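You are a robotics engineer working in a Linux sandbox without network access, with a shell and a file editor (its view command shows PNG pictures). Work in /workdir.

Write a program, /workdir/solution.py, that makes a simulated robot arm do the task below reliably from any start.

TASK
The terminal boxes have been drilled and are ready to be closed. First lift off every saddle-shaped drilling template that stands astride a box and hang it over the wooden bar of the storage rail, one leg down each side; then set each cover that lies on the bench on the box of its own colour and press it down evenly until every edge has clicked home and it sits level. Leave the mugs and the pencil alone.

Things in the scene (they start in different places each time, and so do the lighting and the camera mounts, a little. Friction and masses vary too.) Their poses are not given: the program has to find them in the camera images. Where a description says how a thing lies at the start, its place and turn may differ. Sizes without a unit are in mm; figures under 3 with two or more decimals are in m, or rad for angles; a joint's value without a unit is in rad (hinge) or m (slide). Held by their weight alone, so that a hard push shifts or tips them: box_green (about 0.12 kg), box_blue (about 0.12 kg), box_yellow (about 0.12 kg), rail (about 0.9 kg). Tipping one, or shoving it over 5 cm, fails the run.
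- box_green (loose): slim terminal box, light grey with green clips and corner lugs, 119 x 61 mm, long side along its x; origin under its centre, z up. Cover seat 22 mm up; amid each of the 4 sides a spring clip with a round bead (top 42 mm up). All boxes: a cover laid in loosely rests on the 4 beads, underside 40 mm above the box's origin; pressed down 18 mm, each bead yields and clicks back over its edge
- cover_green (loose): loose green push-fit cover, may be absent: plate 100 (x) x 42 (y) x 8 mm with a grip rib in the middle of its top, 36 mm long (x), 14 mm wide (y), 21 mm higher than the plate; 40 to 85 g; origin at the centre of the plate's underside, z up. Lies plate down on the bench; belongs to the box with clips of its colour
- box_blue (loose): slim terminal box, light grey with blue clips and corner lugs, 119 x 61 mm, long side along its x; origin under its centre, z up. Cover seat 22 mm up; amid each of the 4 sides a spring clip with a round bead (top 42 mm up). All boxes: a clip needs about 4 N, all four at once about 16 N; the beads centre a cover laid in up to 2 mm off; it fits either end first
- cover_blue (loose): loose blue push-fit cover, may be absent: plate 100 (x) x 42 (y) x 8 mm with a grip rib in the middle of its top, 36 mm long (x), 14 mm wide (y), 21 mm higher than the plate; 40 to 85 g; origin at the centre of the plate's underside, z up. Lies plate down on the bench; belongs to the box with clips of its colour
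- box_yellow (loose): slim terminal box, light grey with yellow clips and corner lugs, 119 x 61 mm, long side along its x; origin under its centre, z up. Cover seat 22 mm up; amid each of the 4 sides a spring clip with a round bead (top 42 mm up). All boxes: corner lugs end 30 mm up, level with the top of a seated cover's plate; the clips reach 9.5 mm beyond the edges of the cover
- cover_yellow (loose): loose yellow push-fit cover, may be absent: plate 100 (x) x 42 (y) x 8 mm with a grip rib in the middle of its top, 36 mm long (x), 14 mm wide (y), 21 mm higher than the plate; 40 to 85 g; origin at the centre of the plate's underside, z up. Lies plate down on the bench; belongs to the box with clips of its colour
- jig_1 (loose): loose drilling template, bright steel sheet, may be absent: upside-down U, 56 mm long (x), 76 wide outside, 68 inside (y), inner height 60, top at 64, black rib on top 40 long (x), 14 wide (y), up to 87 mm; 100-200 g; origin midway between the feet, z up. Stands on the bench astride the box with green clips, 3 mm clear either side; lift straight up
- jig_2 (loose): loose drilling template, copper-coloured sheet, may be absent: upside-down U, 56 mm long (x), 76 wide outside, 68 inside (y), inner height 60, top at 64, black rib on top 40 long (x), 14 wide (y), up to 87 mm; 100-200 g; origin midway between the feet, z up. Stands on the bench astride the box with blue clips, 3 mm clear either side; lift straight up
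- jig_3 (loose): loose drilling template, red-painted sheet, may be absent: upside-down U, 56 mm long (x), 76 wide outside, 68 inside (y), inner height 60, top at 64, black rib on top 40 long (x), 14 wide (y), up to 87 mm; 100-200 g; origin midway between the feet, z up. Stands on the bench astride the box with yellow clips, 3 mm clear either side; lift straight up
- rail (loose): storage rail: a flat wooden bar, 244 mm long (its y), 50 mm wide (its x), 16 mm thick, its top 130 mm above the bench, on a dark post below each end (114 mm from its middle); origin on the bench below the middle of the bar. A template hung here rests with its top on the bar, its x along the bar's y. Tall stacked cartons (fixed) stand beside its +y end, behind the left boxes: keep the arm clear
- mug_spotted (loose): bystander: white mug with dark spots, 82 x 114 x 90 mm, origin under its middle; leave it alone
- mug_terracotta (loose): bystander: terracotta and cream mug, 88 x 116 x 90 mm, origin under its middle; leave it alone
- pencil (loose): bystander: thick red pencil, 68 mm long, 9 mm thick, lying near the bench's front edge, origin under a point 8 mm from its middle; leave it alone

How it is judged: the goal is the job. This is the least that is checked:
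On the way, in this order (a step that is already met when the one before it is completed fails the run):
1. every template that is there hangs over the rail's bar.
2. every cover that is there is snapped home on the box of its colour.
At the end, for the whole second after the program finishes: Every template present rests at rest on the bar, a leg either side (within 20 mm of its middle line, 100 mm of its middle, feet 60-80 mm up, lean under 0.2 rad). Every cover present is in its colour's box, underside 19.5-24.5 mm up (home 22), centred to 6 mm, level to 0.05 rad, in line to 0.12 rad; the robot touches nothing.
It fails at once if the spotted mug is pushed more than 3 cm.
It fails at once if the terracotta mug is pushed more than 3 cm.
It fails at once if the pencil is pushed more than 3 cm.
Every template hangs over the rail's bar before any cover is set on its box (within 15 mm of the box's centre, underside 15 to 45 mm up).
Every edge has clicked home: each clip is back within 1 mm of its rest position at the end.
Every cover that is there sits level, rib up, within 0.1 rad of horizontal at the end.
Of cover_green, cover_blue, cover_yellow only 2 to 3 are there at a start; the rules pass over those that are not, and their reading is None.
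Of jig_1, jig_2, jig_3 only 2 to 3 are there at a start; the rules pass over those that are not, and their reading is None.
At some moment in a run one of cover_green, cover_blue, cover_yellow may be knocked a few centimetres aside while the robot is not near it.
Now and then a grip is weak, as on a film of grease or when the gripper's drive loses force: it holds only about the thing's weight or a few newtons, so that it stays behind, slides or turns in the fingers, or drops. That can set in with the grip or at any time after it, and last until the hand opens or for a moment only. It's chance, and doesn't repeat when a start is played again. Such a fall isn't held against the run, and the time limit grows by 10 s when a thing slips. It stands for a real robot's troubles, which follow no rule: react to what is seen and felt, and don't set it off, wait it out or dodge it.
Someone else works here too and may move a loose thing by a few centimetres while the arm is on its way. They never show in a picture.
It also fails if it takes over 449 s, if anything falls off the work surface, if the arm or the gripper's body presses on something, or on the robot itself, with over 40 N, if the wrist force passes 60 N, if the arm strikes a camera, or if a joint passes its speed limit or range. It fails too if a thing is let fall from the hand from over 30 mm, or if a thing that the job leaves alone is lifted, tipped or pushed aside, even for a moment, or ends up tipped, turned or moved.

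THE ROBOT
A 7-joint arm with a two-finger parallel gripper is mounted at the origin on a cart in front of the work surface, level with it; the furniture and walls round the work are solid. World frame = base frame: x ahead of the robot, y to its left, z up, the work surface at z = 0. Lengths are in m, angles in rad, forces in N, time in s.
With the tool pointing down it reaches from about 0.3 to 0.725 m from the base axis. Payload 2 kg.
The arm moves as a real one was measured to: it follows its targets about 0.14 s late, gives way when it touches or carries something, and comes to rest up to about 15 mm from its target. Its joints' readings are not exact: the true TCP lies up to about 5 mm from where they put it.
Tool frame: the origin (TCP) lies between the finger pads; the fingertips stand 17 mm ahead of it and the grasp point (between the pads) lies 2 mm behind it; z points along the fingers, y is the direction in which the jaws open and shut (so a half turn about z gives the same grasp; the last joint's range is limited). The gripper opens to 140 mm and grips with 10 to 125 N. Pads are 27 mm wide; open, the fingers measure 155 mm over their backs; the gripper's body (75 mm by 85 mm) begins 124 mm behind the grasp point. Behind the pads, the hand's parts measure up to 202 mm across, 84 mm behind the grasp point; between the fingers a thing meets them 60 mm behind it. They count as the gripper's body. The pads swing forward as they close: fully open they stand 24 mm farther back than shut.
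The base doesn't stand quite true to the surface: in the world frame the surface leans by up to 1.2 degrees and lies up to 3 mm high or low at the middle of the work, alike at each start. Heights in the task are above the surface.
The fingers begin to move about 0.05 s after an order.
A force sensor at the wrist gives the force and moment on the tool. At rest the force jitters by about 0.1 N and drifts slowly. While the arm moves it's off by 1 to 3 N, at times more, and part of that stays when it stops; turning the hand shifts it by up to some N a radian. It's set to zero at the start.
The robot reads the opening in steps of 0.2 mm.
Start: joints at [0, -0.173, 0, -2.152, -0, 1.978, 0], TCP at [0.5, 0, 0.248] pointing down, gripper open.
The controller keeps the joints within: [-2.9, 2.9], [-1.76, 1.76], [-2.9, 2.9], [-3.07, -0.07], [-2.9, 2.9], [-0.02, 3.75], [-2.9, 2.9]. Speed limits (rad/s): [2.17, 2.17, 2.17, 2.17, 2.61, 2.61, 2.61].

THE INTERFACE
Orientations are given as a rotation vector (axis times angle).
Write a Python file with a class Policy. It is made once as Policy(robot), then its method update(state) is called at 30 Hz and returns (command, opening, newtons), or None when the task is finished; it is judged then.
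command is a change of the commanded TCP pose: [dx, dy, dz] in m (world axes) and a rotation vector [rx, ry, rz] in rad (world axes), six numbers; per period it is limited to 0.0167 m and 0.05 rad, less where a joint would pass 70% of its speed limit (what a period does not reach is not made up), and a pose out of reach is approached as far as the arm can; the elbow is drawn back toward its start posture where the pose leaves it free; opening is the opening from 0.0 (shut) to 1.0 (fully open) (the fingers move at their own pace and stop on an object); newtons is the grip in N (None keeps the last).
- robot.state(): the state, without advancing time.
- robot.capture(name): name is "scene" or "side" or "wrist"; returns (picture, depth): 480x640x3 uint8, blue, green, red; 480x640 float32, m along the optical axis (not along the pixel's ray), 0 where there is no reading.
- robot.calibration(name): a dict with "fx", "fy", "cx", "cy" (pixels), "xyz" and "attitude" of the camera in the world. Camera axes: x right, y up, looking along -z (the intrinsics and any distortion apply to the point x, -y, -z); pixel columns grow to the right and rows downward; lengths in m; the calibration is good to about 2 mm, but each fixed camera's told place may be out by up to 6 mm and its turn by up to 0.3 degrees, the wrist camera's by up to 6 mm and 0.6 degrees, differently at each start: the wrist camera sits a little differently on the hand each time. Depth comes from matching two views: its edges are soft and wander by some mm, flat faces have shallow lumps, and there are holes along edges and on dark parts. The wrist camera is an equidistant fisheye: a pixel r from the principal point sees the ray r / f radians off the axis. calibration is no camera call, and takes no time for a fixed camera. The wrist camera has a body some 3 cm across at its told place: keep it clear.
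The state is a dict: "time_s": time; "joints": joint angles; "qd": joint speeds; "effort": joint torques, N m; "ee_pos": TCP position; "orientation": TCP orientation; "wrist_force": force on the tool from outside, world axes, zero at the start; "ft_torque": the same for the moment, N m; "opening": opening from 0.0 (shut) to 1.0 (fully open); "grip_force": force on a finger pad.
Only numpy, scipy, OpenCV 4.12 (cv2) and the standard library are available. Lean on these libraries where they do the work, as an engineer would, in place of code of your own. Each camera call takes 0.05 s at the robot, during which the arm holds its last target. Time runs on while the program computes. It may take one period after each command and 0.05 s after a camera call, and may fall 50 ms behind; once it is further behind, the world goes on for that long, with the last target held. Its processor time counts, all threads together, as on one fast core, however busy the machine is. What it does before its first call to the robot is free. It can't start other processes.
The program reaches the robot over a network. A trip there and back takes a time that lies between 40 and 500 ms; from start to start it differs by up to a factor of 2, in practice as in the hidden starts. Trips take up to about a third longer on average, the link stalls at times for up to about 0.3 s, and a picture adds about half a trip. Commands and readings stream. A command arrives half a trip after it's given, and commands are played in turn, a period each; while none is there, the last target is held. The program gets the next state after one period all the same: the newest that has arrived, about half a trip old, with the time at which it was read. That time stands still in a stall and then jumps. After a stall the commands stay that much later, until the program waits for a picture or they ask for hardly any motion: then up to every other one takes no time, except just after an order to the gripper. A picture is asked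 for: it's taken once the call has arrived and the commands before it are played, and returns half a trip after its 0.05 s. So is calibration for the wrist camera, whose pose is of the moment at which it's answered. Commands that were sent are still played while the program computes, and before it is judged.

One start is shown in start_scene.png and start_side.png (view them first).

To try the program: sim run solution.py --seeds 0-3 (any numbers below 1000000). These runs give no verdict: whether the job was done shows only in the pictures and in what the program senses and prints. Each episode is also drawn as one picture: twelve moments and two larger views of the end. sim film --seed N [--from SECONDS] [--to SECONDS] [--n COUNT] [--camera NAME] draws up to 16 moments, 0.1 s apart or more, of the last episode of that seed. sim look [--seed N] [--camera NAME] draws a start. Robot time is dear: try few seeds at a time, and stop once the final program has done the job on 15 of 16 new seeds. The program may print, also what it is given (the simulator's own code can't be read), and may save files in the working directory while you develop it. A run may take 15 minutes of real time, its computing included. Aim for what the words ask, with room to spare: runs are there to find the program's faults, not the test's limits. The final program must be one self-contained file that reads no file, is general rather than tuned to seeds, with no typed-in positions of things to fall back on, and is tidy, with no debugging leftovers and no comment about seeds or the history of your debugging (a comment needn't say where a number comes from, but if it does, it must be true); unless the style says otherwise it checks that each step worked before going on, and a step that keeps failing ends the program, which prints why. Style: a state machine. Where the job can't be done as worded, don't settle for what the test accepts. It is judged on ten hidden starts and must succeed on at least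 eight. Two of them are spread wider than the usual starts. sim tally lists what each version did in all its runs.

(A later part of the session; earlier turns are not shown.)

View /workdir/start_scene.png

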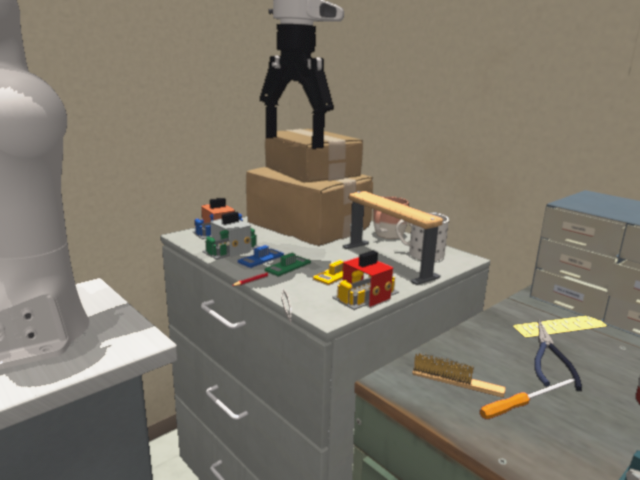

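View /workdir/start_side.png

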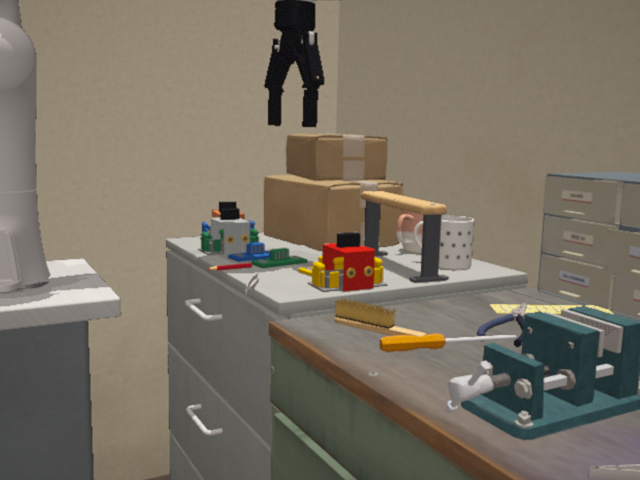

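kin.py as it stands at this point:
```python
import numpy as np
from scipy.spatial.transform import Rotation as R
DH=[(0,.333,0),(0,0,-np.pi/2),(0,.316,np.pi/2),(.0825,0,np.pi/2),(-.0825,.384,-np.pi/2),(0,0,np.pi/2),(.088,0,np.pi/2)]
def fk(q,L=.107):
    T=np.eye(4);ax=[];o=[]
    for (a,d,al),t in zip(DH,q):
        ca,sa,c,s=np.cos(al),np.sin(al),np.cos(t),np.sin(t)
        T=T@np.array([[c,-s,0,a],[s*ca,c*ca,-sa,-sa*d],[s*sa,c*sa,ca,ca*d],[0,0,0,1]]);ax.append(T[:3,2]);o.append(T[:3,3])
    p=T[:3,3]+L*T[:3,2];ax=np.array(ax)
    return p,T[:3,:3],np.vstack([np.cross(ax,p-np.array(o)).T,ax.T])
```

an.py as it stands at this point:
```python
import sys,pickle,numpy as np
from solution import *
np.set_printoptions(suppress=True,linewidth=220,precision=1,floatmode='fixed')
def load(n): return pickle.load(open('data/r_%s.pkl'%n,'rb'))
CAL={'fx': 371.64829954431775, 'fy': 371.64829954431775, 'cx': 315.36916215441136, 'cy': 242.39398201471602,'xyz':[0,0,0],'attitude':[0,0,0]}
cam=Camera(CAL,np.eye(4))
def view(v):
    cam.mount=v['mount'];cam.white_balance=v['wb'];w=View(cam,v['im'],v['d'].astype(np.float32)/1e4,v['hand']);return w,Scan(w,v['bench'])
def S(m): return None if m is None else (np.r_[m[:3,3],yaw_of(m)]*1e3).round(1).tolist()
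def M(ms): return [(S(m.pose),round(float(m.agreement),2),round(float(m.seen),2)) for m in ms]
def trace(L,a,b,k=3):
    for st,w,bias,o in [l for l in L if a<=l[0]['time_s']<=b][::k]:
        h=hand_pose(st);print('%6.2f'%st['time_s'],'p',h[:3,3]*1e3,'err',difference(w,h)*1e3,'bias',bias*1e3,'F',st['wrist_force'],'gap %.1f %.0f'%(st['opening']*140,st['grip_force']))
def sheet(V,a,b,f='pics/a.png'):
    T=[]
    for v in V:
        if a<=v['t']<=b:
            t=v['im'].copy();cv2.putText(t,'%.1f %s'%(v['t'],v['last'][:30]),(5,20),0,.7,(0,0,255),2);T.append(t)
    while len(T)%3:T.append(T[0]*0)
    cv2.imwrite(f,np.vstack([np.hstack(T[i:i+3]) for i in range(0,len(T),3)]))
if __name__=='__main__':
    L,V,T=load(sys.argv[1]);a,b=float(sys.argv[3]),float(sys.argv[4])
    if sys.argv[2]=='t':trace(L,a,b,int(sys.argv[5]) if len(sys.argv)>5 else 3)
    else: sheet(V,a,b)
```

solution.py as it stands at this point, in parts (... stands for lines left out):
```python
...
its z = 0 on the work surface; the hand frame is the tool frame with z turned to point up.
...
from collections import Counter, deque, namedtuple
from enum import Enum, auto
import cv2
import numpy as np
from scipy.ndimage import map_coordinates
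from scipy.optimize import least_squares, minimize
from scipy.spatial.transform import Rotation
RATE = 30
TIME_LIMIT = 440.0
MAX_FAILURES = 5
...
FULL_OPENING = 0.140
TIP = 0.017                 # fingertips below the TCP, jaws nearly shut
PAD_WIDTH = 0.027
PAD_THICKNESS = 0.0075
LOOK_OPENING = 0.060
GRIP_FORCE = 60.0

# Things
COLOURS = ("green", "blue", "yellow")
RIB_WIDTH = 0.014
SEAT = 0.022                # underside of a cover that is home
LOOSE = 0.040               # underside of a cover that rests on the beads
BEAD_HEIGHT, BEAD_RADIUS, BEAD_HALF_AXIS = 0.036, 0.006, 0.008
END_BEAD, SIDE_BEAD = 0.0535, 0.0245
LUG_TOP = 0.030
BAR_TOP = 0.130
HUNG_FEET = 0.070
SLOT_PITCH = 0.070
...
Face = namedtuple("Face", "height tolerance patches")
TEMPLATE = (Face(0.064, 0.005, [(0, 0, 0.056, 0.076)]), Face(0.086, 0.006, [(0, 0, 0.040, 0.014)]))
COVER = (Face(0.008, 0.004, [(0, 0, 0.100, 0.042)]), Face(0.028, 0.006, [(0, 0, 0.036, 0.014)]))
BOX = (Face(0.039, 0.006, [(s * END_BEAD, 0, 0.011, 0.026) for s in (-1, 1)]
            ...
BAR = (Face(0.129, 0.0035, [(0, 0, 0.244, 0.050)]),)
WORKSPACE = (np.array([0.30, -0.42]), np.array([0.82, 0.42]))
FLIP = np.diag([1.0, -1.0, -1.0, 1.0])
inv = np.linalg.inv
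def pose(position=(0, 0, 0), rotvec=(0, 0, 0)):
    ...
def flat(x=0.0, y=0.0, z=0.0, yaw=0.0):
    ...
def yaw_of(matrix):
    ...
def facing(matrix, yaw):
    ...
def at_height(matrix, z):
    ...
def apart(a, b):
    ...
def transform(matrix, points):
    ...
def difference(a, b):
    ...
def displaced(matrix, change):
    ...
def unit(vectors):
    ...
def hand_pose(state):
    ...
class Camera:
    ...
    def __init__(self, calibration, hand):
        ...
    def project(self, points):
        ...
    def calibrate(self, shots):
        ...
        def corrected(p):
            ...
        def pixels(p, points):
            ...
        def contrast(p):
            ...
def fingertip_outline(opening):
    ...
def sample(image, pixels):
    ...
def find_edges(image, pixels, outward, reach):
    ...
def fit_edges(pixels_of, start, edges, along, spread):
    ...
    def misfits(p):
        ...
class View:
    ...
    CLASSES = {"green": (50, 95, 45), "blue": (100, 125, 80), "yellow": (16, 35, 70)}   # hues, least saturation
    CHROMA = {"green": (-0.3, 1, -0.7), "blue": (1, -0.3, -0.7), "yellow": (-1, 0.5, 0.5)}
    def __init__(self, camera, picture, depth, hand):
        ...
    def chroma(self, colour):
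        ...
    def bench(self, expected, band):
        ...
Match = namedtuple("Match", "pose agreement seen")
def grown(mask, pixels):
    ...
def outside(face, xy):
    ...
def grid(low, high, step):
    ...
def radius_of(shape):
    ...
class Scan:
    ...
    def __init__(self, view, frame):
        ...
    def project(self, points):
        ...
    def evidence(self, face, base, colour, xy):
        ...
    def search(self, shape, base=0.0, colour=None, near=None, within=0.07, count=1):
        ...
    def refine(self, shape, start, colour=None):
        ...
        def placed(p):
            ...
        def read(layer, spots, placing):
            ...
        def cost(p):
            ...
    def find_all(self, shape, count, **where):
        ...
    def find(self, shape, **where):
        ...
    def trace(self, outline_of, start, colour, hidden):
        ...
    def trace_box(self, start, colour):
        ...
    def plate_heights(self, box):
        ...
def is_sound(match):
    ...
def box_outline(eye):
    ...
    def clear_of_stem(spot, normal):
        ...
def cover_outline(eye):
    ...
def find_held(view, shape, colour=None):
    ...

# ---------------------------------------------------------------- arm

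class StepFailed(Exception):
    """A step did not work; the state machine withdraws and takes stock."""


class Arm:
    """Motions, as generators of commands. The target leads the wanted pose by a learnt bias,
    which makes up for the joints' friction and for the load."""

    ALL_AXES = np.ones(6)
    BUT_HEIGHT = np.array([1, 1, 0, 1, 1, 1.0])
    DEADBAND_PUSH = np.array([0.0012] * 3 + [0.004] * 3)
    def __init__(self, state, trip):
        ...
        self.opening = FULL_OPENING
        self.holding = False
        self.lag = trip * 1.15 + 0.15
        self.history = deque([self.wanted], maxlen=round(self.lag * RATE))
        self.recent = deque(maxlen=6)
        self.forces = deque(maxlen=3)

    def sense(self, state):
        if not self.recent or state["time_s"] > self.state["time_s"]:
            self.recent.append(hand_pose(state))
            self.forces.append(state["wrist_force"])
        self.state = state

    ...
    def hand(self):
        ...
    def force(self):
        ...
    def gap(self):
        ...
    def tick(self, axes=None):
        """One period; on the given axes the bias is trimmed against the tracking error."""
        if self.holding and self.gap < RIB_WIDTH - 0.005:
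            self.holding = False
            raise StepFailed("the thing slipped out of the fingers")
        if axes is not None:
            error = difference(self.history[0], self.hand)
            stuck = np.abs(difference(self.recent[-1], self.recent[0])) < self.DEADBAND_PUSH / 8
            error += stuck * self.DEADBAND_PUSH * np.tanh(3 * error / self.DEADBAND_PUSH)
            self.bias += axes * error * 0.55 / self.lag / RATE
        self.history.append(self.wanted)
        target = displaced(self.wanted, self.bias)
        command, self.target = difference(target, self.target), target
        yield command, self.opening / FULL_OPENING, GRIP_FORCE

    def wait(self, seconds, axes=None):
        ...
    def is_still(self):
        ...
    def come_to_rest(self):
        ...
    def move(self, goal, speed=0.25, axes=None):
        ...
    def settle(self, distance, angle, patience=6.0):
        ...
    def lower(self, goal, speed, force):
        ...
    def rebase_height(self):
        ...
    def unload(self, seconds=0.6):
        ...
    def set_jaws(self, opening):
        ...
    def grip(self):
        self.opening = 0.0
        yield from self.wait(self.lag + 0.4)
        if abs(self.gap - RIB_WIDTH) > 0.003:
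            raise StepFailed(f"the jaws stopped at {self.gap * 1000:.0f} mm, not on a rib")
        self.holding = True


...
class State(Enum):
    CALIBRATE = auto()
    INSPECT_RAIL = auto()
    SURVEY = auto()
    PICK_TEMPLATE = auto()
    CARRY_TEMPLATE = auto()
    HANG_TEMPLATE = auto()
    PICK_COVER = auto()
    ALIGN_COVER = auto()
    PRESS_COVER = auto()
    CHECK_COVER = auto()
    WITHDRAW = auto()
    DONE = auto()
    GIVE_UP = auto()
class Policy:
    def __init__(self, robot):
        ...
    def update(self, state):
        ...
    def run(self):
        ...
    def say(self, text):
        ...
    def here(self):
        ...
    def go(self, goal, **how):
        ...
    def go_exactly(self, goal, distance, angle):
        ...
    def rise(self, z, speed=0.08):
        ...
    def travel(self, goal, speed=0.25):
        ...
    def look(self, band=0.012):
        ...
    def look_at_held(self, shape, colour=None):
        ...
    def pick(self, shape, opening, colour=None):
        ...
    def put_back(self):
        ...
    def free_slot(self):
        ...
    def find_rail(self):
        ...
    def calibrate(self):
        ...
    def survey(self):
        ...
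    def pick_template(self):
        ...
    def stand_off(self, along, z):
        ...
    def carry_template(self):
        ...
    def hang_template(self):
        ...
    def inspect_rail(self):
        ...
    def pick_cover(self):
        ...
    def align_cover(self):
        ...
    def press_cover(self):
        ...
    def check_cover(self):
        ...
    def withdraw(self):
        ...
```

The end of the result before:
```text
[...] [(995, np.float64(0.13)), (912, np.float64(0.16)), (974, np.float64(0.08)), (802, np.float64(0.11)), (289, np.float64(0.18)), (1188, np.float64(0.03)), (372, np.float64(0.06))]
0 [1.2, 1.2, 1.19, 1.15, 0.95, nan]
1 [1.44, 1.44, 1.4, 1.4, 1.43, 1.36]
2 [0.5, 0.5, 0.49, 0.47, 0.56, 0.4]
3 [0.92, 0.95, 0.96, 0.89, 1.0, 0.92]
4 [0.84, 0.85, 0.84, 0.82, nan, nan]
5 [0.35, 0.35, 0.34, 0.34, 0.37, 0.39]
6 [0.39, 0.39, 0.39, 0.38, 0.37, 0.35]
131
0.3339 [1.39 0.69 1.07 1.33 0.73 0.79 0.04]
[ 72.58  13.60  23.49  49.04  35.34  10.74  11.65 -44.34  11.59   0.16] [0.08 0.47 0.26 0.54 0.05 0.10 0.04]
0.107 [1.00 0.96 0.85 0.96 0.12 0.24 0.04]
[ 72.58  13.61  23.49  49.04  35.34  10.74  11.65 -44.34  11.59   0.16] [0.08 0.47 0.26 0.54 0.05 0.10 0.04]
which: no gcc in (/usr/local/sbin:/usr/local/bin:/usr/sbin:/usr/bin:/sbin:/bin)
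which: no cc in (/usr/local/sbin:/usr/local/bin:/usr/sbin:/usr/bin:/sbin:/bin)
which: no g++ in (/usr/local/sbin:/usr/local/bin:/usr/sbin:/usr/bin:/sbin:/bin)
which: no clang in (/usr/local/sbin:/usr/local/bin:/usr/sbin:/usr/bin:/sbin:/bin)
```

```bash
cd /workdir; cat >> id.py <<'E'
np.set_printoptions(precision=1)
for i in range(15,len(L)):
    if gf[i]==0 and np.abs(difference(tg[i],tg[i-11])).max()<3e-4 and np.abs(q[i]-q[i-3]).max()<1.2e-3 and t[i]>3 and t[i+1 if i+1<len(L) else i]-t[i]>.2:
        Jm=fk(q[i],.3339)[2];tau=ef[i]-Y(q[i])@th[:28]-th[42:];o=''
        for l in (.3339,.107):
            J0=fk(q[i],l)[2];K=J0.T@np.diag([750]*3+[15]*3)@J0+np.diag([40,30,50,25,35,25,10]);o+=str(Jm@np.linalg.solve(K,tau)*1e3)
        print(round(t[i]),tau,difference(tg[i],hand_pose(L[i][0]))*1e3,o)
E
python3 id.py 2>&1 | tail -32
```

```text
numpy/_core/fromnumeric.py:3860: RuntimeWarning: Mean of empty slice.
  return _methods._mean(a, axis=axis, dtype=dtype,
numpy/_core/_methods.py:144: RuntimeWarning: invalid value encountered in scalar divide
  ret = ret.dtype.type(ret / rcount)
f [1.21 1.42 0.50 0.94 0.80 0.34 0.38] visc [-0.87  0.11 -0.28  0.11  1.27  0.03 -0.03] off [ -0.40 -12.69  -0.03  13.66   0.14  14.68  -0.00]
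[(995, np.float64(0.13)), (912, np.float64(0.16)), (974, np.float64(0.08)), (802, np.float64(0.11)), (289, np.float64(0.18)), (1188, np.float64(0.03)), (372, np.float64(0.06))]
0 [1.2, 1.2, 1.19, 1.15, 0.95, nan]
1 [1.44, 1.44, 1.4, 1.4, 1.43, 1.36]
2 [0.5, 0.5, 0.49, 0.47, 0.56, 0.4]
3 [0.92, 0.95, 0.96, 0.89, 1.0, 0.92]
4 [0.84, 0.85, 0.84, 0.82, nan, nan]
5 [0.35, 0.35, 0.34, 0.34, 0.37, 0.39]
6 [0.39, 0.39, 0.39, 0.38, 0.37, 0.35]
131
0.3339 [1.39 0.69 1.07 1.33 0.73 0.79 0.04]
[ 72.58  13.60  23.49  49.04  35.34  10.74  11.65 -44.34  11.59   0.16] [0.08 0.47 0.26 0.54 0.05 0.10 0.04]
0.107 [1.00 0.96 0.85 0.96 0.12 0.24 0.04]
[ 72.58  13.61  23.49  49.04  35.34  10.74  11.65 -44.34  11.59   0.16] [0.08 0.47 0.26 0.54 0.05 0.10 0.04]
158 [ 0.1  0.9 -0.5  0.4  0.6  0.0  0.4] [ 19.9  14.9   0.6  15.5   8.7 -16.0] [  2.0   0.5  -1.2  10.7   8.9 -19.4][  2.2   2.9  -0.6  12.1   3.6 -18.3]
```

```bash
cd /workdir; sed -i '/^# static stiffness/,$d' id.py; cat >> id.py <<'E'
np.save('th.npy',th)
tg=[displaced(l[1],l[2]) for l in L];rows=[]
np.set_printoptions(precision=1)
for v_ in V[2:]:
    i=np.searchsorted(t,v_['t']-.2)-2
    if gf[i]>0: continue
    Jm=fk(q[i],.3339)[2];tau=ef[i-2:i+1].mean(0)-Y(q[i])@th[:28]-th[42:];o=''
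    rows.append((q[i],Jm,np.linalg.pinv(Jm)@difference(tg[i],hand_pose(L[i][0])),np.linalg.svd(Jm)[2][-1],tau))
    for l in (.3339,.107):
            J0=fk(q[i],l)[2];K=J0.T@np.diag([750]*3+[15]*3)@J0+np.diag([40,30,50,25,35,25,10]);o+=str(Jm@np.linalg.solve(K,tau)*1e3)
    print(round(t[i]),tau,difference(tg[i],hand_pose(L[i][0]))*1e3,o)
def res(p):
    o=[]
    for qq,Jm,dq,n,tau in rows:
        J0=fk(qq,p[9])[2];K=J0.T@np.diag([p[7]]*3+[p[8]]*3)@J0+np.diag(p[:7]);e=K@dq-tau-p[10:];k=K@n;o.append(e-k*(k@e)/(k@k))
    return np.concatenate(o)
p0=np.r_[40,30,50,25,35,25,10,750,15,.3339,np.zeros(7)]
np.set_printoptions(precision=2)
for l in (.3339,.107):
    p0[9]=l;print(l,res(p0).reshape(-1,7).std(0))
    f=least_squares(res,p0,loss='soft_l1',f_scale=.1,x_scale=p0+.1);print(f.x,f.fun.reshape(-1,7).std(0))
E
python3 id.py 2>&1 | tail -42
```

```text
  ret = ret.dtype.type(ret / rcount)
f [1.21 1.42 0.50 0.94 0.80 0.34 0.38] visc [-0.87  0.11 -0.28  0.11  1.27  0.03 -0.03] off [ -0.40 -12.69  -0.03  13.66   0.14  14.68  -0.00]
[(995, np.float64(0.13)), (912, np.float64(0.16)), (974, np.float64(0.08)), (802, np.float64(0.11)), (289, np.float64(0.18)), (1188, np.float64(0.03)), (372, np.float64(0.06))]
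0 [1.2, 1.2, 1.19, 1.15, 0.95, nan]
1 [1.44, 1.44, 1.4, 1.4, 1.43, 1.36]
2 [0.5, 0.5, 0.49, 0.47, 0.56, 0.4]
3 [0.92, 0.95, 0.96, 0.89, 1.0, 0.92]
4 [0.84, 0.85, 0.84, 0.82, nan, nan]
5 [0.35, 0.35, 0.34, 0.34, 0.37, 0.39]
6 [0.39, 0.39, 0.39, 0.38, 0.37, 0.35]
4 [-0.2  0.5 -0.6 -0.2  0.2 -0.0 -0.1] [-0.5 -0.7  2.5  5.1 -2.1  1.2] [ 0.3 -0.8 -0.9  7.3  2.7  2.0][ 0.1  0.2 -0.8  5.1  2.0  3.6]
9 [ 1.2 -0.1 -0.5 -0.1 -0.4  0.3  0.4] [  0.8   0.6   3.3  -4.8 -13.2 -11.4] [-0.3  1.1 -0.3 -8.2 -8.5 -9.2][  1.3   0.0  -0.3  -5.6  -8.9 -11.6]
11 [ 1.2  1.2 -0.4 -0.9 -0.9  0.4  0.4] [  1.2  -0.7  -1.9 -11.1 -11.6  -7.8] [  0.4   1.1  -3.5 -13.7  -9.2  -4.4][  2.7  -1.0  -3.2 -11.3 -11.6  -7.5]
19 [-1.1  1.2  0.4  0.9  0.3  0.0 -0.4] [ 4.7 -1.9  3.0  2.4  0.9 10.2] [ 2.9 -1.1 -1.3  6.1 14.5  9.9][ 3.1 -0.4 -0.4  3.8  7.0 11.7]
24 [ 1.2 -0.1 -0.5 -0.2  0.1  0.3  0.4] [  0.1   2.6   3.5   3.2 -11.0 -14.1] [ -0.5   1.4  -0.2  -1.5  -6.9 -12.0][  0.6   1.9  -0.2   1.9  -6.8 -13.7]
26 [ 1.2  1.2 -0.5 -0.9 -0.0  0.4  0.4] [  0.2   2.3  -1.8   0.8  -7.1 -12.6] [  0.2   1.6  -3.5  -2.6  -5.1 -11.7][  1.7   1.9  -3.2   1.0  -7.2 -13.5]
58 [-1.1 -0.2 -0.4 -0.8 -0.4  0.3 -0.4] [ -3.6  -5.1   2.2  -9.4 -10.0  13.0] [ -1.3  -1.9  -0.6  -0.1 -10.5  12.4][-0.6 -3.2 -1.0 -6.2 -8.2 13.8]
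63 [ 1.1  1.0 -0.6 -0.7  0.4  0.3  0.4] [  1.7   3.7  -0.0   7.7  -8.2 -16.0] [  1.0   1.4  -2.6   3.4  -1.1 -15.4][  2.3   3.0  -2.3   7.5  -4.8 -15.8]
68 [ 1.2 -0.4 -0.5 -0.1 -0.6  0.3  0.4] [  1.1  -1.3   4.4 -10.3 -18.0  -9.5] [ -0.5   0.6   0.3 -11.6 -13.5  -7.5][  1.9  -1.5   0.2 -10.0 -13.4 -10.3]
70 [ 1.2  1.2 -0.4 -0.9 -0.7  0.4  0.3] [  1.2  -0.5  -1.2  -9.3 -14.2  -7.5] [  0.1   1.1  -3.2 -12.0 -12.8  -4.2][  2.9  -0.8  -3.0  -9.4 -14.8  -7.1]
99 [ 0.5 -0.4 -0.4 -0.8 -0.3  0.4  0.4] [ -2.8  -1.0   2.4 -12.9 -10.2 -14.4] [ -0.9   0.5  -0.5 -11.0  -9.3 -12.0][ -0.0  -1.3  -0.9 -10.1  -8.6 -13.4]
104 [ 1.1  1.0 -0.6 -0.7  0.4  0.3  0.4] [  1.7   3.5  -0.1   7.1  -8.1 -16.0] [  1.0   1.3  -2.7   3.0  -1.3 -14.6][  2.3   2.9  -2.4   7.0  -4.9 -15.0]
110 [ 1.2 -0.4 -0.6 -0.1 -0.6  0.3  0.4] [  1.2  -1.1   4.4 -10.0 -17.8  -9.3] [ -0.6   0.6   0.3 -11.2 -13.5  -6.8][  1.8  -1.5   0.3  -9.8 -13.3  -9.6]
115 [-1.1  1.3  0.4  0.8  0.3  0.3 -0.4] [ 6.4 -1.8  2.7  2.5 -4.1 10.1] [ 3.4 -1.0 -1.7  6.1 12.0  9.0][ 4.5 -0.4 -0.7  3.8  2.3 10.8]
119 [-1.2  0.1  0.5 -0.0  0.7  0.3 -0.4] [  1.8  -0.3   2.5  10.1 -11.8   5.7] [ 0.4 -1.0 -0.8 12.3 -4.9  5.0][ 1.8  0.9 -0.6 10.4 -6.9  7.8]
124 [-1.2 -1.1  0.5  0.3  0.8 -0.4  0.4] [ -2.6   1.3   7.6   8.0  -2.1 -22.5] [ -1.3   0.0   3.3   7.9  -0.1 -22.4][ -2.4   1.7   2.9   8.5   4.2 -21.1]
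136 [ 1.1  0.8 -0.6  0.9  0.4 -0.1  0.4] [  2.5   4.0   4.2   8.5   2.7 -15.4] [  2.0   1.4  -0.3   4.0  13.4 -13.9][  1.6   3.2   0.3   8.0   8.7 -14.4]
140 [-0.9  0.1  0.5  0.0 -0.3  0.3 -0.4] [  1.3  -3.8   2.7  -6.0 -10.0  13.0] [ 0.3 -1.5 -0.7 -2.3 -3.1 13.6][ 1.3 -2.6 -0.5 -5.2 -5.0 14.4]
145 [-1.2 -1.1  0.5 -0.1  0.8 -0.4 -0.0] [-4.0  1.2  7.0 10.5 -3.3 -7.6] [-2.0 -0.2  3.3 10.5 -4.0 -7.3][-3.1  1.9  2.7 10.8  2.3 -5.1]
159 [ 1.2  0.8 -0.5  0.9  0.5 -0.2  0.4] [  2.4   4.7   4.3  11.7   3.1 -15.9] [  2.0   1.6  -0.2   5.4  13.4 -14.8][  1.4   3.7   0.3   9.8   9.0 -15.1]
164 [-0.9  0.1  0.5  0.0 -0.3  0.3 -0.4] [  1.4  -3.7   2.7  -6.0 -10.0  13.1] [ 0.4 -1.4 -0.8 -1.9 -3.0 14.6][ 1.4 -2.4 -0.6 -4.6 -5.1 15.4]
168 [-1.2 -1.1  0.5 -0.1  0.8 -0.4 -0.2] [-3.9  1.1  6.9 11.7 -3.4 -1.3] [-2.0 -0.5  3.1 11.9 -4.1 -0.7][-3.0  1.8  2.6 11.9  1.9  1.9]
180 [ 1.1  0.8 -0.5  0.9  0.5 -0.2  0.4] [  2.3   4.6   4.2  11.0   3.6 -15.9] [  1.9   1.6  -0.2   5.2  13.8 -14.9][  1.2   3.6   0.3   9.6   9.7 -15.3]
184 [-0.9  0.1  0.5  0.0 -0.3  0.3 -0.4] [  1.4  -3.7   2.7  -5.9 -10.1  13.2] [ 0.4 -1.5 -0.7 -2.2 -2.9 14.7][ 1.5 -2.6 -0.5 -5.0 -5.2 15.4]
189 [-1.2 -1.1  0.5 -0.1  0.8 -0.4  0.0] [ -3.8   1.2   7.0  10.2  -3.0 -10.0] [-2.0 -0.2  3.2 10.1 -3.4 -9.8][-3.1  1.9  2.7 10.5  2.7 -7.8]
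200 [ 1.2  0.8 -0.5  0.9  0.5 -0.2  0.4] [  2.1   4.6   4.3  11.0   3.9 -15.4] [  1.9   1.6  -0.2   5.1  13.9 -14.2][  1.2   3.6   0.3   9.6   9.8 -14.6]
205 [-0.9  0.1  0.5  0.0 -0.3  0.3 -0.4] [  1.3  -3.6   2.7  -5.8 -10.0  13.1] [ 0.4 -1.4 -0.8 -2.1 -2.8 14.1][ 1.4 -2.5 -0.5 -4.8 -5.1 14.8]
211 [-1.2  0.0  0.5 -0.9  0.7  0.3  0.1] [ -1.5   0.2   1.6   5.4 -13.0 -11.3] [ -1.0  -0.3  -0.8   6.3 -12.1 -10.9][  0.4   0.8  -0.7   5.8 -10.7  -9.3]
0.3339 [0.87 0.45 0.65 0.70 0.52 0.49 0.01]
[ 34.62  37.81  40.62  20.15  35.86  25.00  11.68 368.43  12.11   0.12   0.03  -1.06  -0.14   0.47  -0.02   0.02   0.02] [0.03 0.12 0.03 0.13 0.04 0.02 0.02]
0.107 [0.44 0.41 0.35 0.45 0.08 0.12 0.01]
[ 34.62  37.81  40.62  20.15  35.86  25.00  11.68 368.43  12.11   0.12   0.03  -1.06  -0.14   0.47  -0.02   0.02   0.02] [0.03 0.12 0.03 0.13 0.04 0.02 0.02]
```

```bash
cd /workdir; cat > armsim.py <<'E'
import numpy as np
from kin import *
from solution import difference,displaced,pose,FLIP
from collections import deque
KQ=np.array([35,38,41,20,36,25,11.7]);KX=np.array([370]*3+[12.]*3);FR=np.array([1.2,1.42,.5,.94,.83,.35,.39])
BQ=np.array([4,6,5,5,3,2,1.]);BX=np.array([37]*3+[2.]*3);Q0=np.array([0,-.173,0,-2.152,0,1.978,0])
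def hand(q):
    p,M,J=fk(q,.3339);T=np.eye(4);T[:3,:3]=M;T[:3,3]=p;return T@FLIP,J
def shiftJ(J,r):
    J=J.copy();J[:3]+=np.cross(J[3:].T,r).T;return J
class Sim:
    def __init__(s,trip=.25,fs=1,gam=.02,bs=1.,w=(0,0,1,0,0,0,0),q=Q0):
        s.q=q.copy();s.qc=q.copy();s.v=np.zeros(7);s.tg=hand(q)[0];s.f=FR*fs;s.gam=gam;s.bs=bs;s.w=np.array(w);s.t=0
        s.cq=deque([np.zeros(6)]*(round(trip*15)+1));s.sq=deque([s.state()]*round(trip*15));s.lam=np.zeros(7);s.F=np.zeros(6);s.g=np.zeros(7);s.ext=None
    def state(s):
        H=hand(s.q)[0]@FLIP
        return dict(time_s=s.t,joints=s.q.copy(),ee_pos=H[:3,3],orientation=R.from_matrix(H[:3,:3]).as_rotvec(),wrist_force=getattr(s,'F',np.zeros(6))[:3].copy(),opening=.1,grip_force=0)
    def step(s,c):
        s.cq.append(np.array(c));s.tg=displaced(s.tg,s.cq.popleft())
        H,J=hand(s.qc);Ji=np.linalg.pinv(J);s.qc=s.qc+Ji@difference(s.tg,H)+(np.eye(7)-Ji@J)@(s.w*(Q0-s.qc))*s.gam
        H,J=hand(s.q);J0=shiftJ(J,H[:3,2]*.214);Jg=shiftJ(J,H[:3,2]*.25)
        K=J0.T*KX@J0+np.diag(KQ);B=(J0.T*BX@J0+np.diag(BQ))*s.bs;M=Jg[:3].T@Jg[:3]*4+np.diag([.3,.6,.3,.3,.1,.1,.1])
        h=1/90;A=M/h+B+h*K;Ai=np.linalg.inv(A)
        for _ in range(3):
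            if s.ext: s.F=s.ext(hand(s.q)[0])
            v=Ai@(M@s.v/h+K@(s.qc-s.q)+J.T@s.F+s.g+s.lam)
            for it in range(6):
                for i in range(7):
                    n=min(max(s.lam[i]-v[i]/Ai[i,i],-s.f[i]),s.f[i]);v+=Ai[i]*(n-s.lam[i]);s.lam[i]=n
            s.v=v;s.q=s.q+h*v
        s.t+=1/30;s.sq.append(s.state());return s.sq.popleft()
if __name__=='__main__':
    from an import *
    L,V,T=load(828544);L=L[:1500];tg=[displaced(l[1],l[2]) for l in L]
    for gam,bs,w in ((.02,1,(0,0,1,0,0,0,0)),(.05,1,(0,0,1,0,0,0,0)),(.008,1,(0,0,1,0,0,0,0)),(.02,1,(1,)*7),(.02,.7,(0,0,1,0,0,0,0))):
        s=Sim(gam=gam,bs=bs,w=w);s.g=np.array([0,-1.06,-.14,.47,0,0,0])*-1;E=[];Q=[];last=tg[0]
        for i in range(len(L)-1):
            st=s.step(difference(tg[i],last));last=tg[i]
            if L[i+1][0]['time_s']-L[i][0]['time_s']>.3:
                for _ in range(10): st=s.step(np.zeros(6))
            E.append(difference(hand_pose(st),hand_pose(L[i+1][0])));Q.append(st['joints']-L[i+1][0]['joints'])
        print(gam,bs,np.median(np.abs(E),0)*1e3,np.median(E,0)*1e3,np.median(np.abs(Q),0)*1e3,np.percentile(np.abs(E),95,axis=0)*1e3)
E
time OMP_NUM_THREADS=1 python3 armsim.py
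```

```text
0.02 1 [0.7 0.3 0.9 0.9 1.7 1.5] [-0.4 -0.1  0.7 -0.1 -0.6 -1.3] [10.7  3.3 11.7  2.2  0.8  1.3  1.9] [2.0 1.5 5.0 2.9 6.0 4.7]
0.05 1 [0.7 0.7 1.0 1.4 1.8 2.0] [-0.6 -0.3  0.7 -0.1 -0.5 -1.7] [20.8  3.1 19.2  2.2  3.7  1.3  3.2] [2.0 3.0 5.0 7.3 6.5 6.0]
0.008 1 [0.7 0.7 1.0 1.9 2.2 2.1] [-0.4  0.1  0.7  0.3 -1.7 -1.6] [46.0  2.7 52.2  2.2  3.6  1.7  2.0] [ 1.9  3.3  4.9 12.1  6.8 21.2]
0.02 1 [0.7 1.0 1.0 3.7 2.1 2.1] [-0.5  0.4  0.6  2.7 -0.9 -1.8] [128.3   3.0 144.2   2.2  21.1   1.6   9.6] [ 2.0  4.9  5.1 20.1  7.9 12.5]
0.02 0.7 [0.8 0.3 1.3 0.8 1.4 1.6] [-0.5 -0.1  0.5 -0.1 -0.2 -1.4] [10.3  3.2 11.4  2.8  1.0  1.7  2.0] [4.2 3.1 5.1 2.9 6.1 8.5]

real	0m6.981s
user	0m6.884s
sys	0m0.088s
```

```bash
cd /workdir; python3 - <<'E'
s=open('solution.py').read()
a=s.index('class Arm:');b=s.index('    def sense(self')
s=s[:a]+'''def friction_model(joints):
    """The joint motion per hand motion, and the lead of the target per joint torque."""
    frame, axes, origins = np.eye(4), [], []
    for (length, offset, twist), angle in zip(LINKS, joints):
        frame = frame @ pose((length, 0, 0), (twist * np.pi / 2, 0, 0)) @ flat(z=offset, yaw=angle)
        axes.append(frame[:3, 2])
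        origins.append(frame[:3, 3])
    tcp, flange = (np.c_[np.cross(axes, frame[:3, 3] + reach * frame[:3, 2] - origins), axes].T
                   for reach in (TCP_REACH, FLANGE_REACH))
    stiffness = np.diag(JOINT_STIFFNESS) + flange.T * FLANGE_STIFFNESS @ flange
    return np.linalg.pinv(tcp), tcp @ inv(stiffness)


class Arm:
    """Motions, as generators of commands. The target leads the wanted pose by what each joint's
    friction takes in the way that it last went, and by a bias that is trimmed from the readings."""

    ALL_AXES = np.array([1, 1, 1, 0.3, 0.3, 1.0])
    BUT_HEIGHT = ALL_AXES * (1, 1, 0, 1, 1, 1)
    GAIN = 0.5
    REVERSAL = 0.0005

    def __init__(self, state, trip):
        self.state = state
        self.wanted = self.aim = self.target = hand_pose(state)
        self.bias = np.zeros(6)
        self.sliding = np.zeros(7)
        self.opening = FULL_OPENING
        self.holding = False
        self.lag = trip * 1.15 + 0.17
        self.history = deque([self.wanted], maxlen=round(self.lag * RATE))
        self.recent = deque(maxlen=6)
        self.forces = deque(maxlen=3)

'''+s[b:]
a=s.index("        if axes is not None:\n            error = difference(self.history");b=s.index("        command, self.target")
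s=s[:a]+'''        if axes is not None:
            self.bias += axes * difference(self.history[0], self.hand) * self.GAIN / self.lag / RATE
        self.history.append(self.wanted)
        aim = displaced(self.wanted, self.bias)
        to_joints, lead = friction_model(self.state["joints"])
        self.sliding = np.clip(self.sliding + to_joints @ difference(aim, self.aim) / self.REVERSAL, -1, 1)
        self.aim, target = aim, displaced(aim, lead @ (JOINT_FRICTION * self.sliding))
'''+s[b:]
s=s.replace('''# Gripper
''','''# Arm
LINKS = ((0, 0.333, 0), (0, 0, -1), (0, 0.316, 1), (0.0825, 0, 1),      # length, offset, quarter twists
         (-0.0825, 0.384, -1), (0, 0, 1), (0.088, 0, 1))
FLANGE_REACH, TCP_REACH = 0.12, 0.334
JOINT_STIFFNESS = np.array([35, 38, 41, 20, 36, 25, 11.7])
FLANGE_STIFFNESS = np.array([370, 370, 370, 12, 12, 12])
JOINT_FRICTION = np.array([1.2, 1.42, 0.5, 0.94, 0.83, 0.35, 0.39])

# Gripper
''')
open('solution.py','w').write(s)
E
cat > tune.py <<'E'
import os;os.environ['OMP_NUM_THREADS']='1';os.environ['OPENBLAS_NUM_THREADS']='1'
import solution as S,numpy as np,sys
from solution import flat,difference,Arm,displaced
from armsim import *
from multiprocessing import Pool
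np.set_printoptions(suppress=True,linewidth=220,precision=2,floatmode='fixed')
def trial(a):
    seed,(ff,gain,rev,rp)=a;r=np.random.default_rng(seed)
    S.JOINT_FRICTION=FR*np.array(ff);Arm.GAIN=gain;Arm.REVERSAL=rev;Arm.ALL_AXES=np.array([1,1,1,rp,rp,1.]);Arm.BUT_HEIGHT=Arm.ALL_AXES*(1,1,0,1,1,1)
    trip=r.uniform(.2,.36);s=Sim(trip*1.1,fs=r.uniform(.88,1.12,7));s.g=np.array([0,1.06,.14,-.47,0,0,0])
    arm=Arm(s.state(),trip);arm.sense(s.state())
    def run(g,rec=None):
        for c,_,_ in g:
            arm.sense(s.step(c))
            if rec is not None: rec.append(difference(arm.wanted,hand(s.q)[0]))
    x,y,yaw=r.uniform(.43,.51),r.choice([-.21,.15,.26]),r.uniform(-.15,.15)
    run(arm.move(flat(x,0,.09)));run(arm.move(flat(x,y-.06*np.sign(y),.09,yaw)));run(arm.come_to_rest());run(arm.wait(.5))
    run(arm.move(flat(x,y,.085,yaw),.1));t0=s.t
    run(arm.move(flat(x,y,.076,yaw),.04,Arm.ALL_AXES));run(arm.settle(.001,.015));run(arm.come_to_rest());t1=s.t;run(arm.wait(.5))
    g=flat(x+r.normal()*.0007,y+r.normal()*.0007,.072,yaw+r.normal()*.004)
    run(arm.move(g,.04,Arm.ALL_AXES));run(arm.settle(.0005,.012));t2=s.t;E=[]
    def down():
        for i in range(80):
            arm.wanted=displaced(arm.wanted,np.array([0,0,-.01/30,0,0,0]));yield from arm.tick(Arm.BUT_HEIGHT)
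    run(down(),E);E=np.abs(E)*1e3
    return np.r_[t1-t0,t2-t1-.5,E[25][[0,1,3,4,5]],E.max(0)[[0,1,3,4,5]]]
if __name__=='__main__':
    C=eval(sys.argv[1])
    with Pool(4) as p:
        for c in C:
            o=np.array(p.map(trial,[(i,c) for i in range(24)]));print(c,'\n   mean',o.mean(0),'\n   max ',o.max(0),flush=True)
E
time python3 tune.py "[([0]*7,.5,.0005,.3),([0]*7,.5,.0005,0),([.85]*7,.5,.0005,.3),([.85]*7,.5,.002,.3),([0,.85,0,.85,0,.85,.85],.5,.0005,.3),([0,.85,0,.85,0,.85,.85],.5,.002,.3),([.5,.85,.5,.85,0,.85,.85],.5,.001,.3),([.5,.85,.5,.85,.5,.85,.85],.5,.001,0),([.5,.7,.5,.7,.5,.7,.7],.5,.001,1)]"
```

```text
([0, 0, 0, 0, 0, 0, 0], 0.5, 0.0005, 0.3) 
   mean [2.15 2.24 0.75 0.57 2.21 4.14 1.31 2.56 1.31 2.73 5.41 1.84] 
   max  [2.87 6.73 1.46 1.02 5.84 7.37 5.52 3.27 1.90 6.10 8.92 6.52]
([0, 0, 0, 0, 0, 0, 0], 0.5, 0.0005, 0) 
   mean [2.06 2.02 0.67 0.32 2.86 6.82 1.57 2.25 1.07 3.33 7.95 2.23] 
   max  [ 2.67  6.70  1.13  0.88  5.88  9.28  9.69  2.77  1.63  6.08 10.58  9.83]
([0.85, 0.85, 0.85, 0.85, 0.85, 0.85, 0.85], 0.5, 0.0005, 0.3) 
   mean [1.81 1.59 1.34 3.21 1.52 1.08 5.61 2.14 4.14 2.29 1.78 8.74] 
   max  [ 2.57  4.77  3.14  4.26  5.12  2.65  9.56  3.14  5.34  5.33  3.46 14.37]
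([0.85, 0.85, 0.85, 0.85, 0.85, 0.85, 0.85], 0.5, 0.002, 0.3) 
   mean [2.57 1.75 0.53 0.32 1.82 1.13 1.52 0.76 0.79 2.44 1.85 3.13] 
   max  [5.50 4.90 1.37 0.60 5.30 2.27 6.92 1.58 2.27 5.34 3.64 8.17]
([0, 0.85, 0, 0.85, 0, 0.85, 0.85], 0.5, 0.0005, 0.3) 
   mean [1.88 1.21 0.39 0.35 2.99 2.93 0.65 0.59 0.41 3.77 3.46 1.94] 
   max  [2.90 2.40 1.02 0.65 4.80 4.55 2.29 1.38 0.84 5.10 6.23 7.52]
([0, 0.85, 0, 0.85, 0, 0.85, 0.85], 0.5, 0.002, 0.3) 
   mean [2.41 1.62 0.27 0.20 2.30 2.39 0.74 0.46 0.30 3.03 3.24 1.77] 
   max  [5.10 4.13 0.94 0.47 4.36 4.18 2.67 1.48 0.71 5.30 5.07 3.55]
([0.5, 0.85, 0.5, 0.85, 0, 0.85, 0.85], 0.5, 0.001, 0.3) 
   mean [1.70 1.12 0.49 0.46 3.13 3.03 0.84 0.68 1.09 4.01 3.93 2.55] 
   max  [2.20 2.27 1.11 0.93 5.64 4.08 3.73 1.29 2.74 6.38 5.91 6.48]
([0.5, 0.85, 0.5, 0.85, 0.5, 0.85, 0.85], 0.5, 0.001, 0) 
   mean [1.76 1.13 0.58 0.28 1.60 3.78 1.13 0.85 1.08 2.20 4.52 3.46] 
   max  [2.50 2.40 1.04 0.87 4.91 7.09 2.60 1.72 2.09 5.18 8.14 6.10]
([0.5, 0.7, 0.5, 0.7, 0.5, 0.7, 0.7], 0.5, 0.001, 1) 
   mean [1.89 3.18 0.42 0.24 0.53 0.60 0.60 0.66 0.55 0.89 0.83 1.80] 
   max  [2.23 6.70 1.14 0.75 1.69 1.98 2.98 2.11 1.77 2.49 2.05 5.45]

real	0m22.828s
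user	1m25.597s
sys	0m0.133s
```

```bash
cd /workdir; time python3 tune.py "[([0,.8,0,.8,0,.8,.8],g,rev,rp) for g in (.4,.6) for rev in (.001,.002) for rp in (.15,.5)]+[([a,b,a,b,c,b,b],.5,.0013,.3) for a,b,c in ((0,.7,0),(0,.8,0),(0,.9,0),(.25,.8,0),(0,.8,.4),(.25,.8,.4))]"
```

```text
([0, 0.8, 0, 0.8, 0, 0.8, 0.8], 0.4, 0.001, 0.15) 
   mean [1.98 1.42 0.59 0.32 3.13 4.03 0.87 0.77 0.43 3.80 4.46 1.73] 
   max  [2.90 3.20 1.10 0.91 5.88 6.21 2.99 1.68 0.91 6.60 6.70 4.13]
([0, 0.8, 0, 0.8, 0, 0.8, 0.8], 0.4, 0.001, 0.5) 
   mean [2.14 1.77 0.37 0.30 1.68 1.56 0.85 0.56 0.39 2.39 2.17 1.47] 
   max  [2.97 5.23 0.91 0.89 3.54 3.23 2.00 1.36 0.90 4.85 3.90 2.59]
([0, 0.8, 0, 0.8, 0, 0.8, 0.8], 0.4, 0.002, 0.15) 
   mean [2.40 1.78 0.34 0.24 2.71 3.76 0.74 0.57 0.34 3.31 4.17 1.56] 
   max  [6.83 4.40 1.01 0.55 5.87 5.99 3.90 1.44 0.68 6.38 6.23 4.21]
([0, 0.8, 0, 0.8, 0, 0.8, 0.8], 0.4, 0.002, 0.5) 
   mean [2.97 2.29 0.26 0.21 1.16 1.09 0.84 0.54 0.33 1.74 1.76 1.45] 
   max  [6.83 5.23 0.94 0.56 3.51 2.93 2.82 1.76 0.81 4.26 3.67 6.04]
([0, 0.8, 0, 0.8, 0, 0.8, 0.8], 0.6, 0.001, 0.15) 
   mean [2.05 1.30 0.38 0.29 3.14 3.92 0.72 0.58 0.36 3.94 4.28 1.83] 
   max  [5.47 3.20 1.00 0.52 5.49 5.78 3.80 1.41 0.73 6.19 5.97 4.13]
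([0, 0.8, 0, 0.8, 0, 0.8, 0.8], 0.6, 0.001, 0.5) 
   mean [1.97 1.63 0.32 0.28 1.10 1.16 0.66 0.47 0.38 1.77 1.75 1.50] 
   max  [2.70 6.53 1.45 1.04 3.64 2.79 1.42 1.62 1.09 4.47 3.26 5.40]
([0, 0.8, 0, 0.8, 0, 0.8, 0.8], 0.6, 0.002, 0.15) 
   mean [2.37 1.70 0.35 0.22 2.94 3.68 0.79 0.60 0.33 3.67 4.27 1.50] 
   max  [5.40 3.90 1.02 0.51 6.10 5.78 2.68 1.68 0.70 6.67 6.45 3.77]
([0, 0.8, 0, 0.8, 0, 0.8, 0.8], 0.6, 0.002, 0.5) 
   mean [2.35 1.65 0.28 0.18 0.95 0.88 0.67 0.39 0.28 1.48 1.74 1.36] 
   max  [4.57 3.43 1.08 0.55 3.70 2.68 2.29 1.38 0.58 3.85 3.60 4.70]
([0, 0.7, 0, 0.7, 0, 0.7, 0.7], 0.5, 0.0013, 0.3) 
   mean [2.06 1.55 0.55 0.39 2.56 3.22 1.13 0.86 0.52 3.28 3.94 2.41] 
   max  [ 3.07  2.80  1.28  1.00  5.02  5.58  3.90  1.77  1.10  6.20  7.02 10.02]
([0, 0.8, 0, 0.8, 0, 0.8, 0.8], 0.5, 0.0013, 0.3) 
   mean [2.12 1.40 0.31 0.27 2.43 2.83 0.72 0.49 0.34 3.17 3.37 1.73] 
   max  [3.07 2.37 1.15 0.67 3.96 4.74 2.44 1.35 0.86 4.59 5.44 4.01]
([0, 0.9, 0, 0.9, 0, 0.9, 0.9], 0.5, 0.0013, 0.3) 
   mean [2.07 1.13 0.28 0.27 2.76 2.75 0.65 0.44 0.33 3.54 3.53 1.65] 
   max  [4.23 2.20 1.04 0.65 4.46 4.74 2.73 1.31 0.77 5.41 5.56 3.98]
([0.25, 0.8, 0.25, 0.8, 0, 0.8, 0.8], 0.5, 0.0013, 0.3) 
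   mean [1.93 1.61 0.37 0.31 2.46 2.71 0.62 0.54 0.41 3.20 3.32 1.65] 
   max  [2.53 5.20 1.06 1.02 4.77 4.58 2.55 1.36 1.08 5.31 5.68 4.73]
([0, 0.8, 0, 0.8, 0.4, 0.8, 0.8], 0.5, 0.0013, 0.3) 
   mean [1.94 1.49 0.35 0.26 1.50 2.21 0.73 0.55 0.35 1.97 2.78 1.41] 
   max  [2.70 3.07 1.07 0.59 3.13 4.33 2.28 1.39 0.80 3.54 4.88 3.33]
([0.25, 0.8, 0.25, 0.8, 0.4, 0.8, 0.8], 0.5, 0.0013, 0.3) 
   mean [1.90 1.71 0.38 0.30 1.50 2.04 0.79 0.56 0.41 1.98 2.64 1.43] 
   max  [2.27 6.67 1.32 0.95 3.36 4.10 2.46 1.41 0.96 3.50 4.67 3.79]

real	0m34.764s
user	2m11.450s
sys	0m0.131s
```

```bash
cd /workdir; python3 - <<'E'
s=open('solution.py').read()
def rep(a,b):
    global s
    assert s.count(a)==1,a
    s=s.replace(a,b)
rep("JOINT_FRICTION = np.array([1.2, 1.42, 0.5, 0.94, 0.83, 0.35, 0.39])","JOINT_FRICTION = np.array([0, 1.2, 0, 0.8, 0.25, 0.3, 0.33])   # as far as it is made up for")
rep("0.3, 0.3, 1.0])","0.35, 0.35, 1.0])");rep("GAIN = 0.5\n","GAIN = 0.55\n");rep("REVERSAL = 0.0005","REVERSAL = 0.0015")
rep("self.gap < RIB_WIDTH - 0.005","self.gap < RIB_GAPS[0]")
rep("if abs(self.gap - RIB_WIDTH) > 0.003:","if not RIB_GAPS[0] < self.gap < RIB_GAPS[1]:")
rep("RIB_WIDTH = 0.014\n","RIB_WIDTH = 0.014\nRIB_GAPS = (0.007, 0.017)   # what the jaws read on a rib: the fingers give under the grip\n")
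open('solution.py','w').write(s)
E
cat > t3.py <<'E'
from an import *
L,V,T=load(828544)
for v in V[2:24]:
    w,s=view(v);print(round(v['t'],1),v['last'][:20],'hand',S(inv(v['bench'])@v['hand']))
    if v['last'].startswith('SURVEY') or 'COVER' in v['last']:
        for c in COLOURS: print('     ',c,M(s.search(COVER,colour=c)),M(s.search(BOX,colour=c)))
    if 'TEMPL' in v['last'] or 'bar' in v['last']: print('    held',S(find_held(w,TEMPLATE)),M(s.search(TEMPLATE)))
    if 'HANG' in v['last'] or 'INSP' in v['last']: print('    bar',M(s.search(BAR)),M(s.search(TEMPLATE,base=.07,count=3)))
    if 'PICK_COV' in v['last']:h=find_held(w,COVER,'blue');print('    held',S(h),None if h is None else h[2,0],S(v['held']))
E
python3 t3.py
```

```text
4.6 SURVEY hand [500.5, 0.7, 245.7, -1.2]
      green [([462.6, 59.9, 0.0, 99.7], 0.77, 0.56)] [([455.8, 163.5, 0.0, -111.0], 0.61, 0.32)]
      blue [([469.5, -122.1, 0.0, 162.1], 0.89, 0.55)] [([485.6, 267.5, 0.0, -36.9], 0.49, 0.29)]
      yellow [([512.2, -27.5, 0.0, -187.0], 0.85, 0.62)] [([447.1, -230.2, 0.0, -51.8], 0.45, 0.57)]
9.3 PICK_TEMPLATE hand [453.2, 164.3, 125.6, -115.0]
    held None [([485.8, 268.6, 0.0, -49.3], 0.84, 0.65)]
11.5 PICK_TEMPLATE hand [451.7, 167.7, 110.1, -123.5]
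    held [1.5, -0.6, -110.1, -5.6] [([485.2, 268.6, 0.0, -86.6], 0.92, 0.67)]
19.9 SURVEY hand [495.9, 0.7, 245.0, -9.7]
      green [([462.7, 59.4, 0.0, 97.7], 0.75, 0.58)] [([455.7, 164.0, 0.0, -113.9], 0.47, 0.28)]
      blue [([469.9, -122.3, 0.0, 160.3], 0.8, 0.57)] [([485.2, 266.9, 0.0, -48.6], 0.6, 0.32)]
      yellow [([512.0, -27.9, 0.0, -191.1], 0.85, 0.62)] [([448.0, -230.2, 0.0, -69.8], 0.51, 0.62)]
24.3 PICK_TEMPLATE hand [455.1, 161.0, 125.5, -120.4]
    held None [([485.6, 268.4, 0.0, -37.6], 0.91, 0.67)]
26.5 PICK_TEMPLATE hand [451.2, 167.7, 110.4, -148.0]
    held [2.4, -1.5, -110.4, -3.9] [([485.3, 268.4, 0.0, -81.1], 0.9, 0.67)]
36.1 PICK_TEMPLATE hand [452.3, 166.5, 91.2, -159.4]
    held [0.5, 0.5, -82.7, 1.6] [([485.1, 268.5, 0.0, -63.0], 0.88, 0.67)]
42.9 HANG_TEMPLATE hand [541.6, -114.2, 226.6, 1563.0]
    held [0.5, 0.5, -82.7, 0.2] [([764.1, 53.7, 0.0, -1409.3], -0.99, 0.07)]
    bar [([677.9, -141.4, 0.0, -1565.0], 0.88, 0.85)] [([674.5, -73.1, 70.0, 267.0], -1.0, 0.55), ([675.5, -128.7, 70.0, 264.5], -1.0, 0.53), ([675.5, -217.0, 70.0, 253.4], -1.0, 0.54)]
46.3 HANG_TEMPLATE hand [686.4, -106.3, 232.2, 1579.1]
    held [0.1, 0.4, -82.7, 15.8] [([698.4, 21.1, 0.0, 135.7], 0.8, 0.02)]
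    bar [([678.4, -138.6, 0.0, -1551.1], 0.89, 0.51)] [([678.2, -157.5, 70.0, 163.7], -1.0, 0.57), ([679.2, -201.8, 70.0, -208.5], -1.0, 0.56), ([680.5, -111.5, 70.0, -339.7], -0.88, 0.24)]
58.1 INSPECT_RAIL hand [551.1, -97.0, 264.8, 1563.6]
    bar [([678.4, -141.0, 0.0, -1561.3], 0.87, 0.63)] [([675.5, -105.5, 70.0, -1571.7], 0.72, 0.69), ([675.7, -136.8, 70.0, -70.6], -1.0, 0.64), ([676.3, -202.5, 70.0, -253.0], -1.0, 0.6)]
63.0 SURVEY hand [498.1, -4.0, 248.2, 15.6]
      green [([462.7, 60.0, 0.0, 91.7], 0.78, 0.58)] [([456.1, 164.2, 0.0, -123.3], 0.64, 0.65)]
      blue [([432.7, -63.5, 0.0, 23.2], 0.5, 0.63)] [([485.7, 267.9, 0.0, -75.8], 0.53, 0.3)]
      yellow [([511.9, -26.8, 0.0, -202.7], 0.82, 0.63)] [([447.0, -230.4, 0.0, -57.7], 0.51, 0.58)]
68.3 PICK_TEMPLATE hand [485.5, 266.9, 124.4, -22.3]
    held None [([484.5, 270.6, 0.0, -66.1], 0.8, 0.66)]
70.6 PICK_TEMPLATE hand [483.4, 269.9, 110.5, -77.2]
    held [0.5, 0.5, -110.4, -0.7] [([484.5, 270.3, 0.0, -82.7], 0.85, 0.5)]
78.7 PICK_TEMPLATE hand [487.1, 270.8, 91.7, -81.1]
    held [1.6, 0.5, -82.4, 0.3] [([614.9, 54.5, 0.0, 165.6], -0.99, 0.09)]
86.2 HANG_TEMPLATE hand [544.7, -111.9, 226.2, 1568.3]
    held [1.5, 0.5, -82.4, -0.8] [([761.6, 53.3, 0.0, -1409.1], -0.99, 0.06)]
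    bar [([677.5, -144.4, 0.0, -1570.6], 0.86, 0.65)] [([675.5, -106.1, 70.0, -1570.3], 0.73, 0.68), ([675.4, -118.5, 70.0, -222.9], -0.3, 0.63), ([675.4, -199.4, 70.0, 210.2], -1.0, 0.56)]
89.9 HANG_TEMPLATE hand [686.4, -181.4, 231.1, 1580.3]
    held [2.0, 0.2, -82.4, -16.8] [([642.9, 16.5, 0.0, 1.3], 0.22, 0.02)]
    bar [([679.9, -140.5, 0.0, -1574.7], 0.79, 0.27)] [([677.2, -221.6, 70.0, 56.1], -1.0, 0.5), ([682.5, -180.7, 70.0, -408.4], -0.56, 0.21), ([632.5, 49.5, 70.0, -0.3], -0.34, 0.11)]
99.7 INSPECT_RAIL hand [549.7, -104.2, 265.0, 1589.9]
    bar [([677.6, -139.6, 0.0, -1560.9], 0.81, 0.41)] [([675.5, -105.3, 70.0, -1570.2], 0.73, 0.7), ([678.9, -174.5, 70.0, -1542.9], 0.73, 0.69), ([675.9, -185.0, 70.0, -265.0], -0.34, 0.64)]
104.6 SURVEY hand [498.2, -3.6, 248.3, 15.5]
      green [([462.5, 60.0, 0.0, 85.8], 0.73, 0.58)] [([455.7, 164.7, 0.0, -121.0], 0.56, 0.6)]
      blue [([432.4, -63.6, 0.0, 25.6], 0.4, 0.62)] [([484.9, 268.5, 0.0, -85.9], 0.62, 0.62)]
      yellow [([512.2, -26.7, 0.0, -194.7], 0.73, 0.63)] [([447.5, -230.7, 0.0, -60.8], 0.53, 0.61)]
110.1 CHECK_COVER hand [484.0, 269.1, 105.4, -78.5]
      green [([459.5, 63.4, 0.0, 98.5], 0.88, 0.59)] [([453.7, 167.6, 0.0, -113.0], 0.83, 0.79)]
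      blue [([429.5, -58.5, 0.0, -0.2], 0.0, 0.44)] [([482.2, 271.5, 0.0, -51.9], 0.74, 0.75)]
      yellow [([508.9, -22.5, 0.0, -183.3], 0.79, 0.62)] [([604.5, 204.1, 0.0, -1570.1], 0.73, 0.0)]
115.7 SURVEY hand [494.0, 0.4, 245.2, -9.6]
      green [([462.5, 59.4, 0.0, 100.8], 0.8, 0.57)] [([455.7, 163.3, 0.0, -120.3], 0.61, 0.65)]
      blue [([432.7, -64.4, 0.0, 24.7], 0.82, 0.59)] [([485.2, 267.8, 0.0, -66.0], 0.62, 0.63)]
      yellow [([511.6, -27.6, 0.0, -201.0], 0.86, 0.62)] [([446.8, -229.8, 0.0, -50.3], 0.47, 0.61)]
119.8 PICK_COVER hand [430.8, -64.7, 89.8, 19.0]
      green [([461.7, 57.8, 0.0, 91.2], 0.95, 0.53)] [([455.5, 160.6, 0.0, -108.2], 0.77, 0.76)]
      blue [([431.6, -65.4, 0.0, 17.5], 0.91, 0.6)] [([483.8, 264.4, 0.0, -36.5], 0.75, 0.68)]
      yellow [([512.0, -28.9, 0.0, -205.7], -0.23, 0.28)] [([445.4, -231.1, 0.0, -84.1], 0.83, 0.76)]
    held None None [2.0, 0.2, -82.4, -17.4]
124.6 PICK_COVER hand [431.8, -64.9, 56.6, 17.1]
      green [([461.3, 57.4, 0.0, 98.4], 0.94, 0.58)] [([455.3, 160.8, 0.0, -104.6], 0.82, 0.8)]
      blue [([431.5, -65.5, 0.0, 1.6], 0.83, 0.49)] [([482.8, 264.9, 0.0, -104.3], 0.75, 0.39)]
      yellow [([511.1, -29.0, 0.0, -182.0], 0.98, 0.09)] [([445.2, -231.0, 0.0, -81.4], 0.88, 0.83)]
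    held [1.1, -0.4, -56.5, 1.7] 0.0 [2.0, 0.2, -82.4, -17.4]
```

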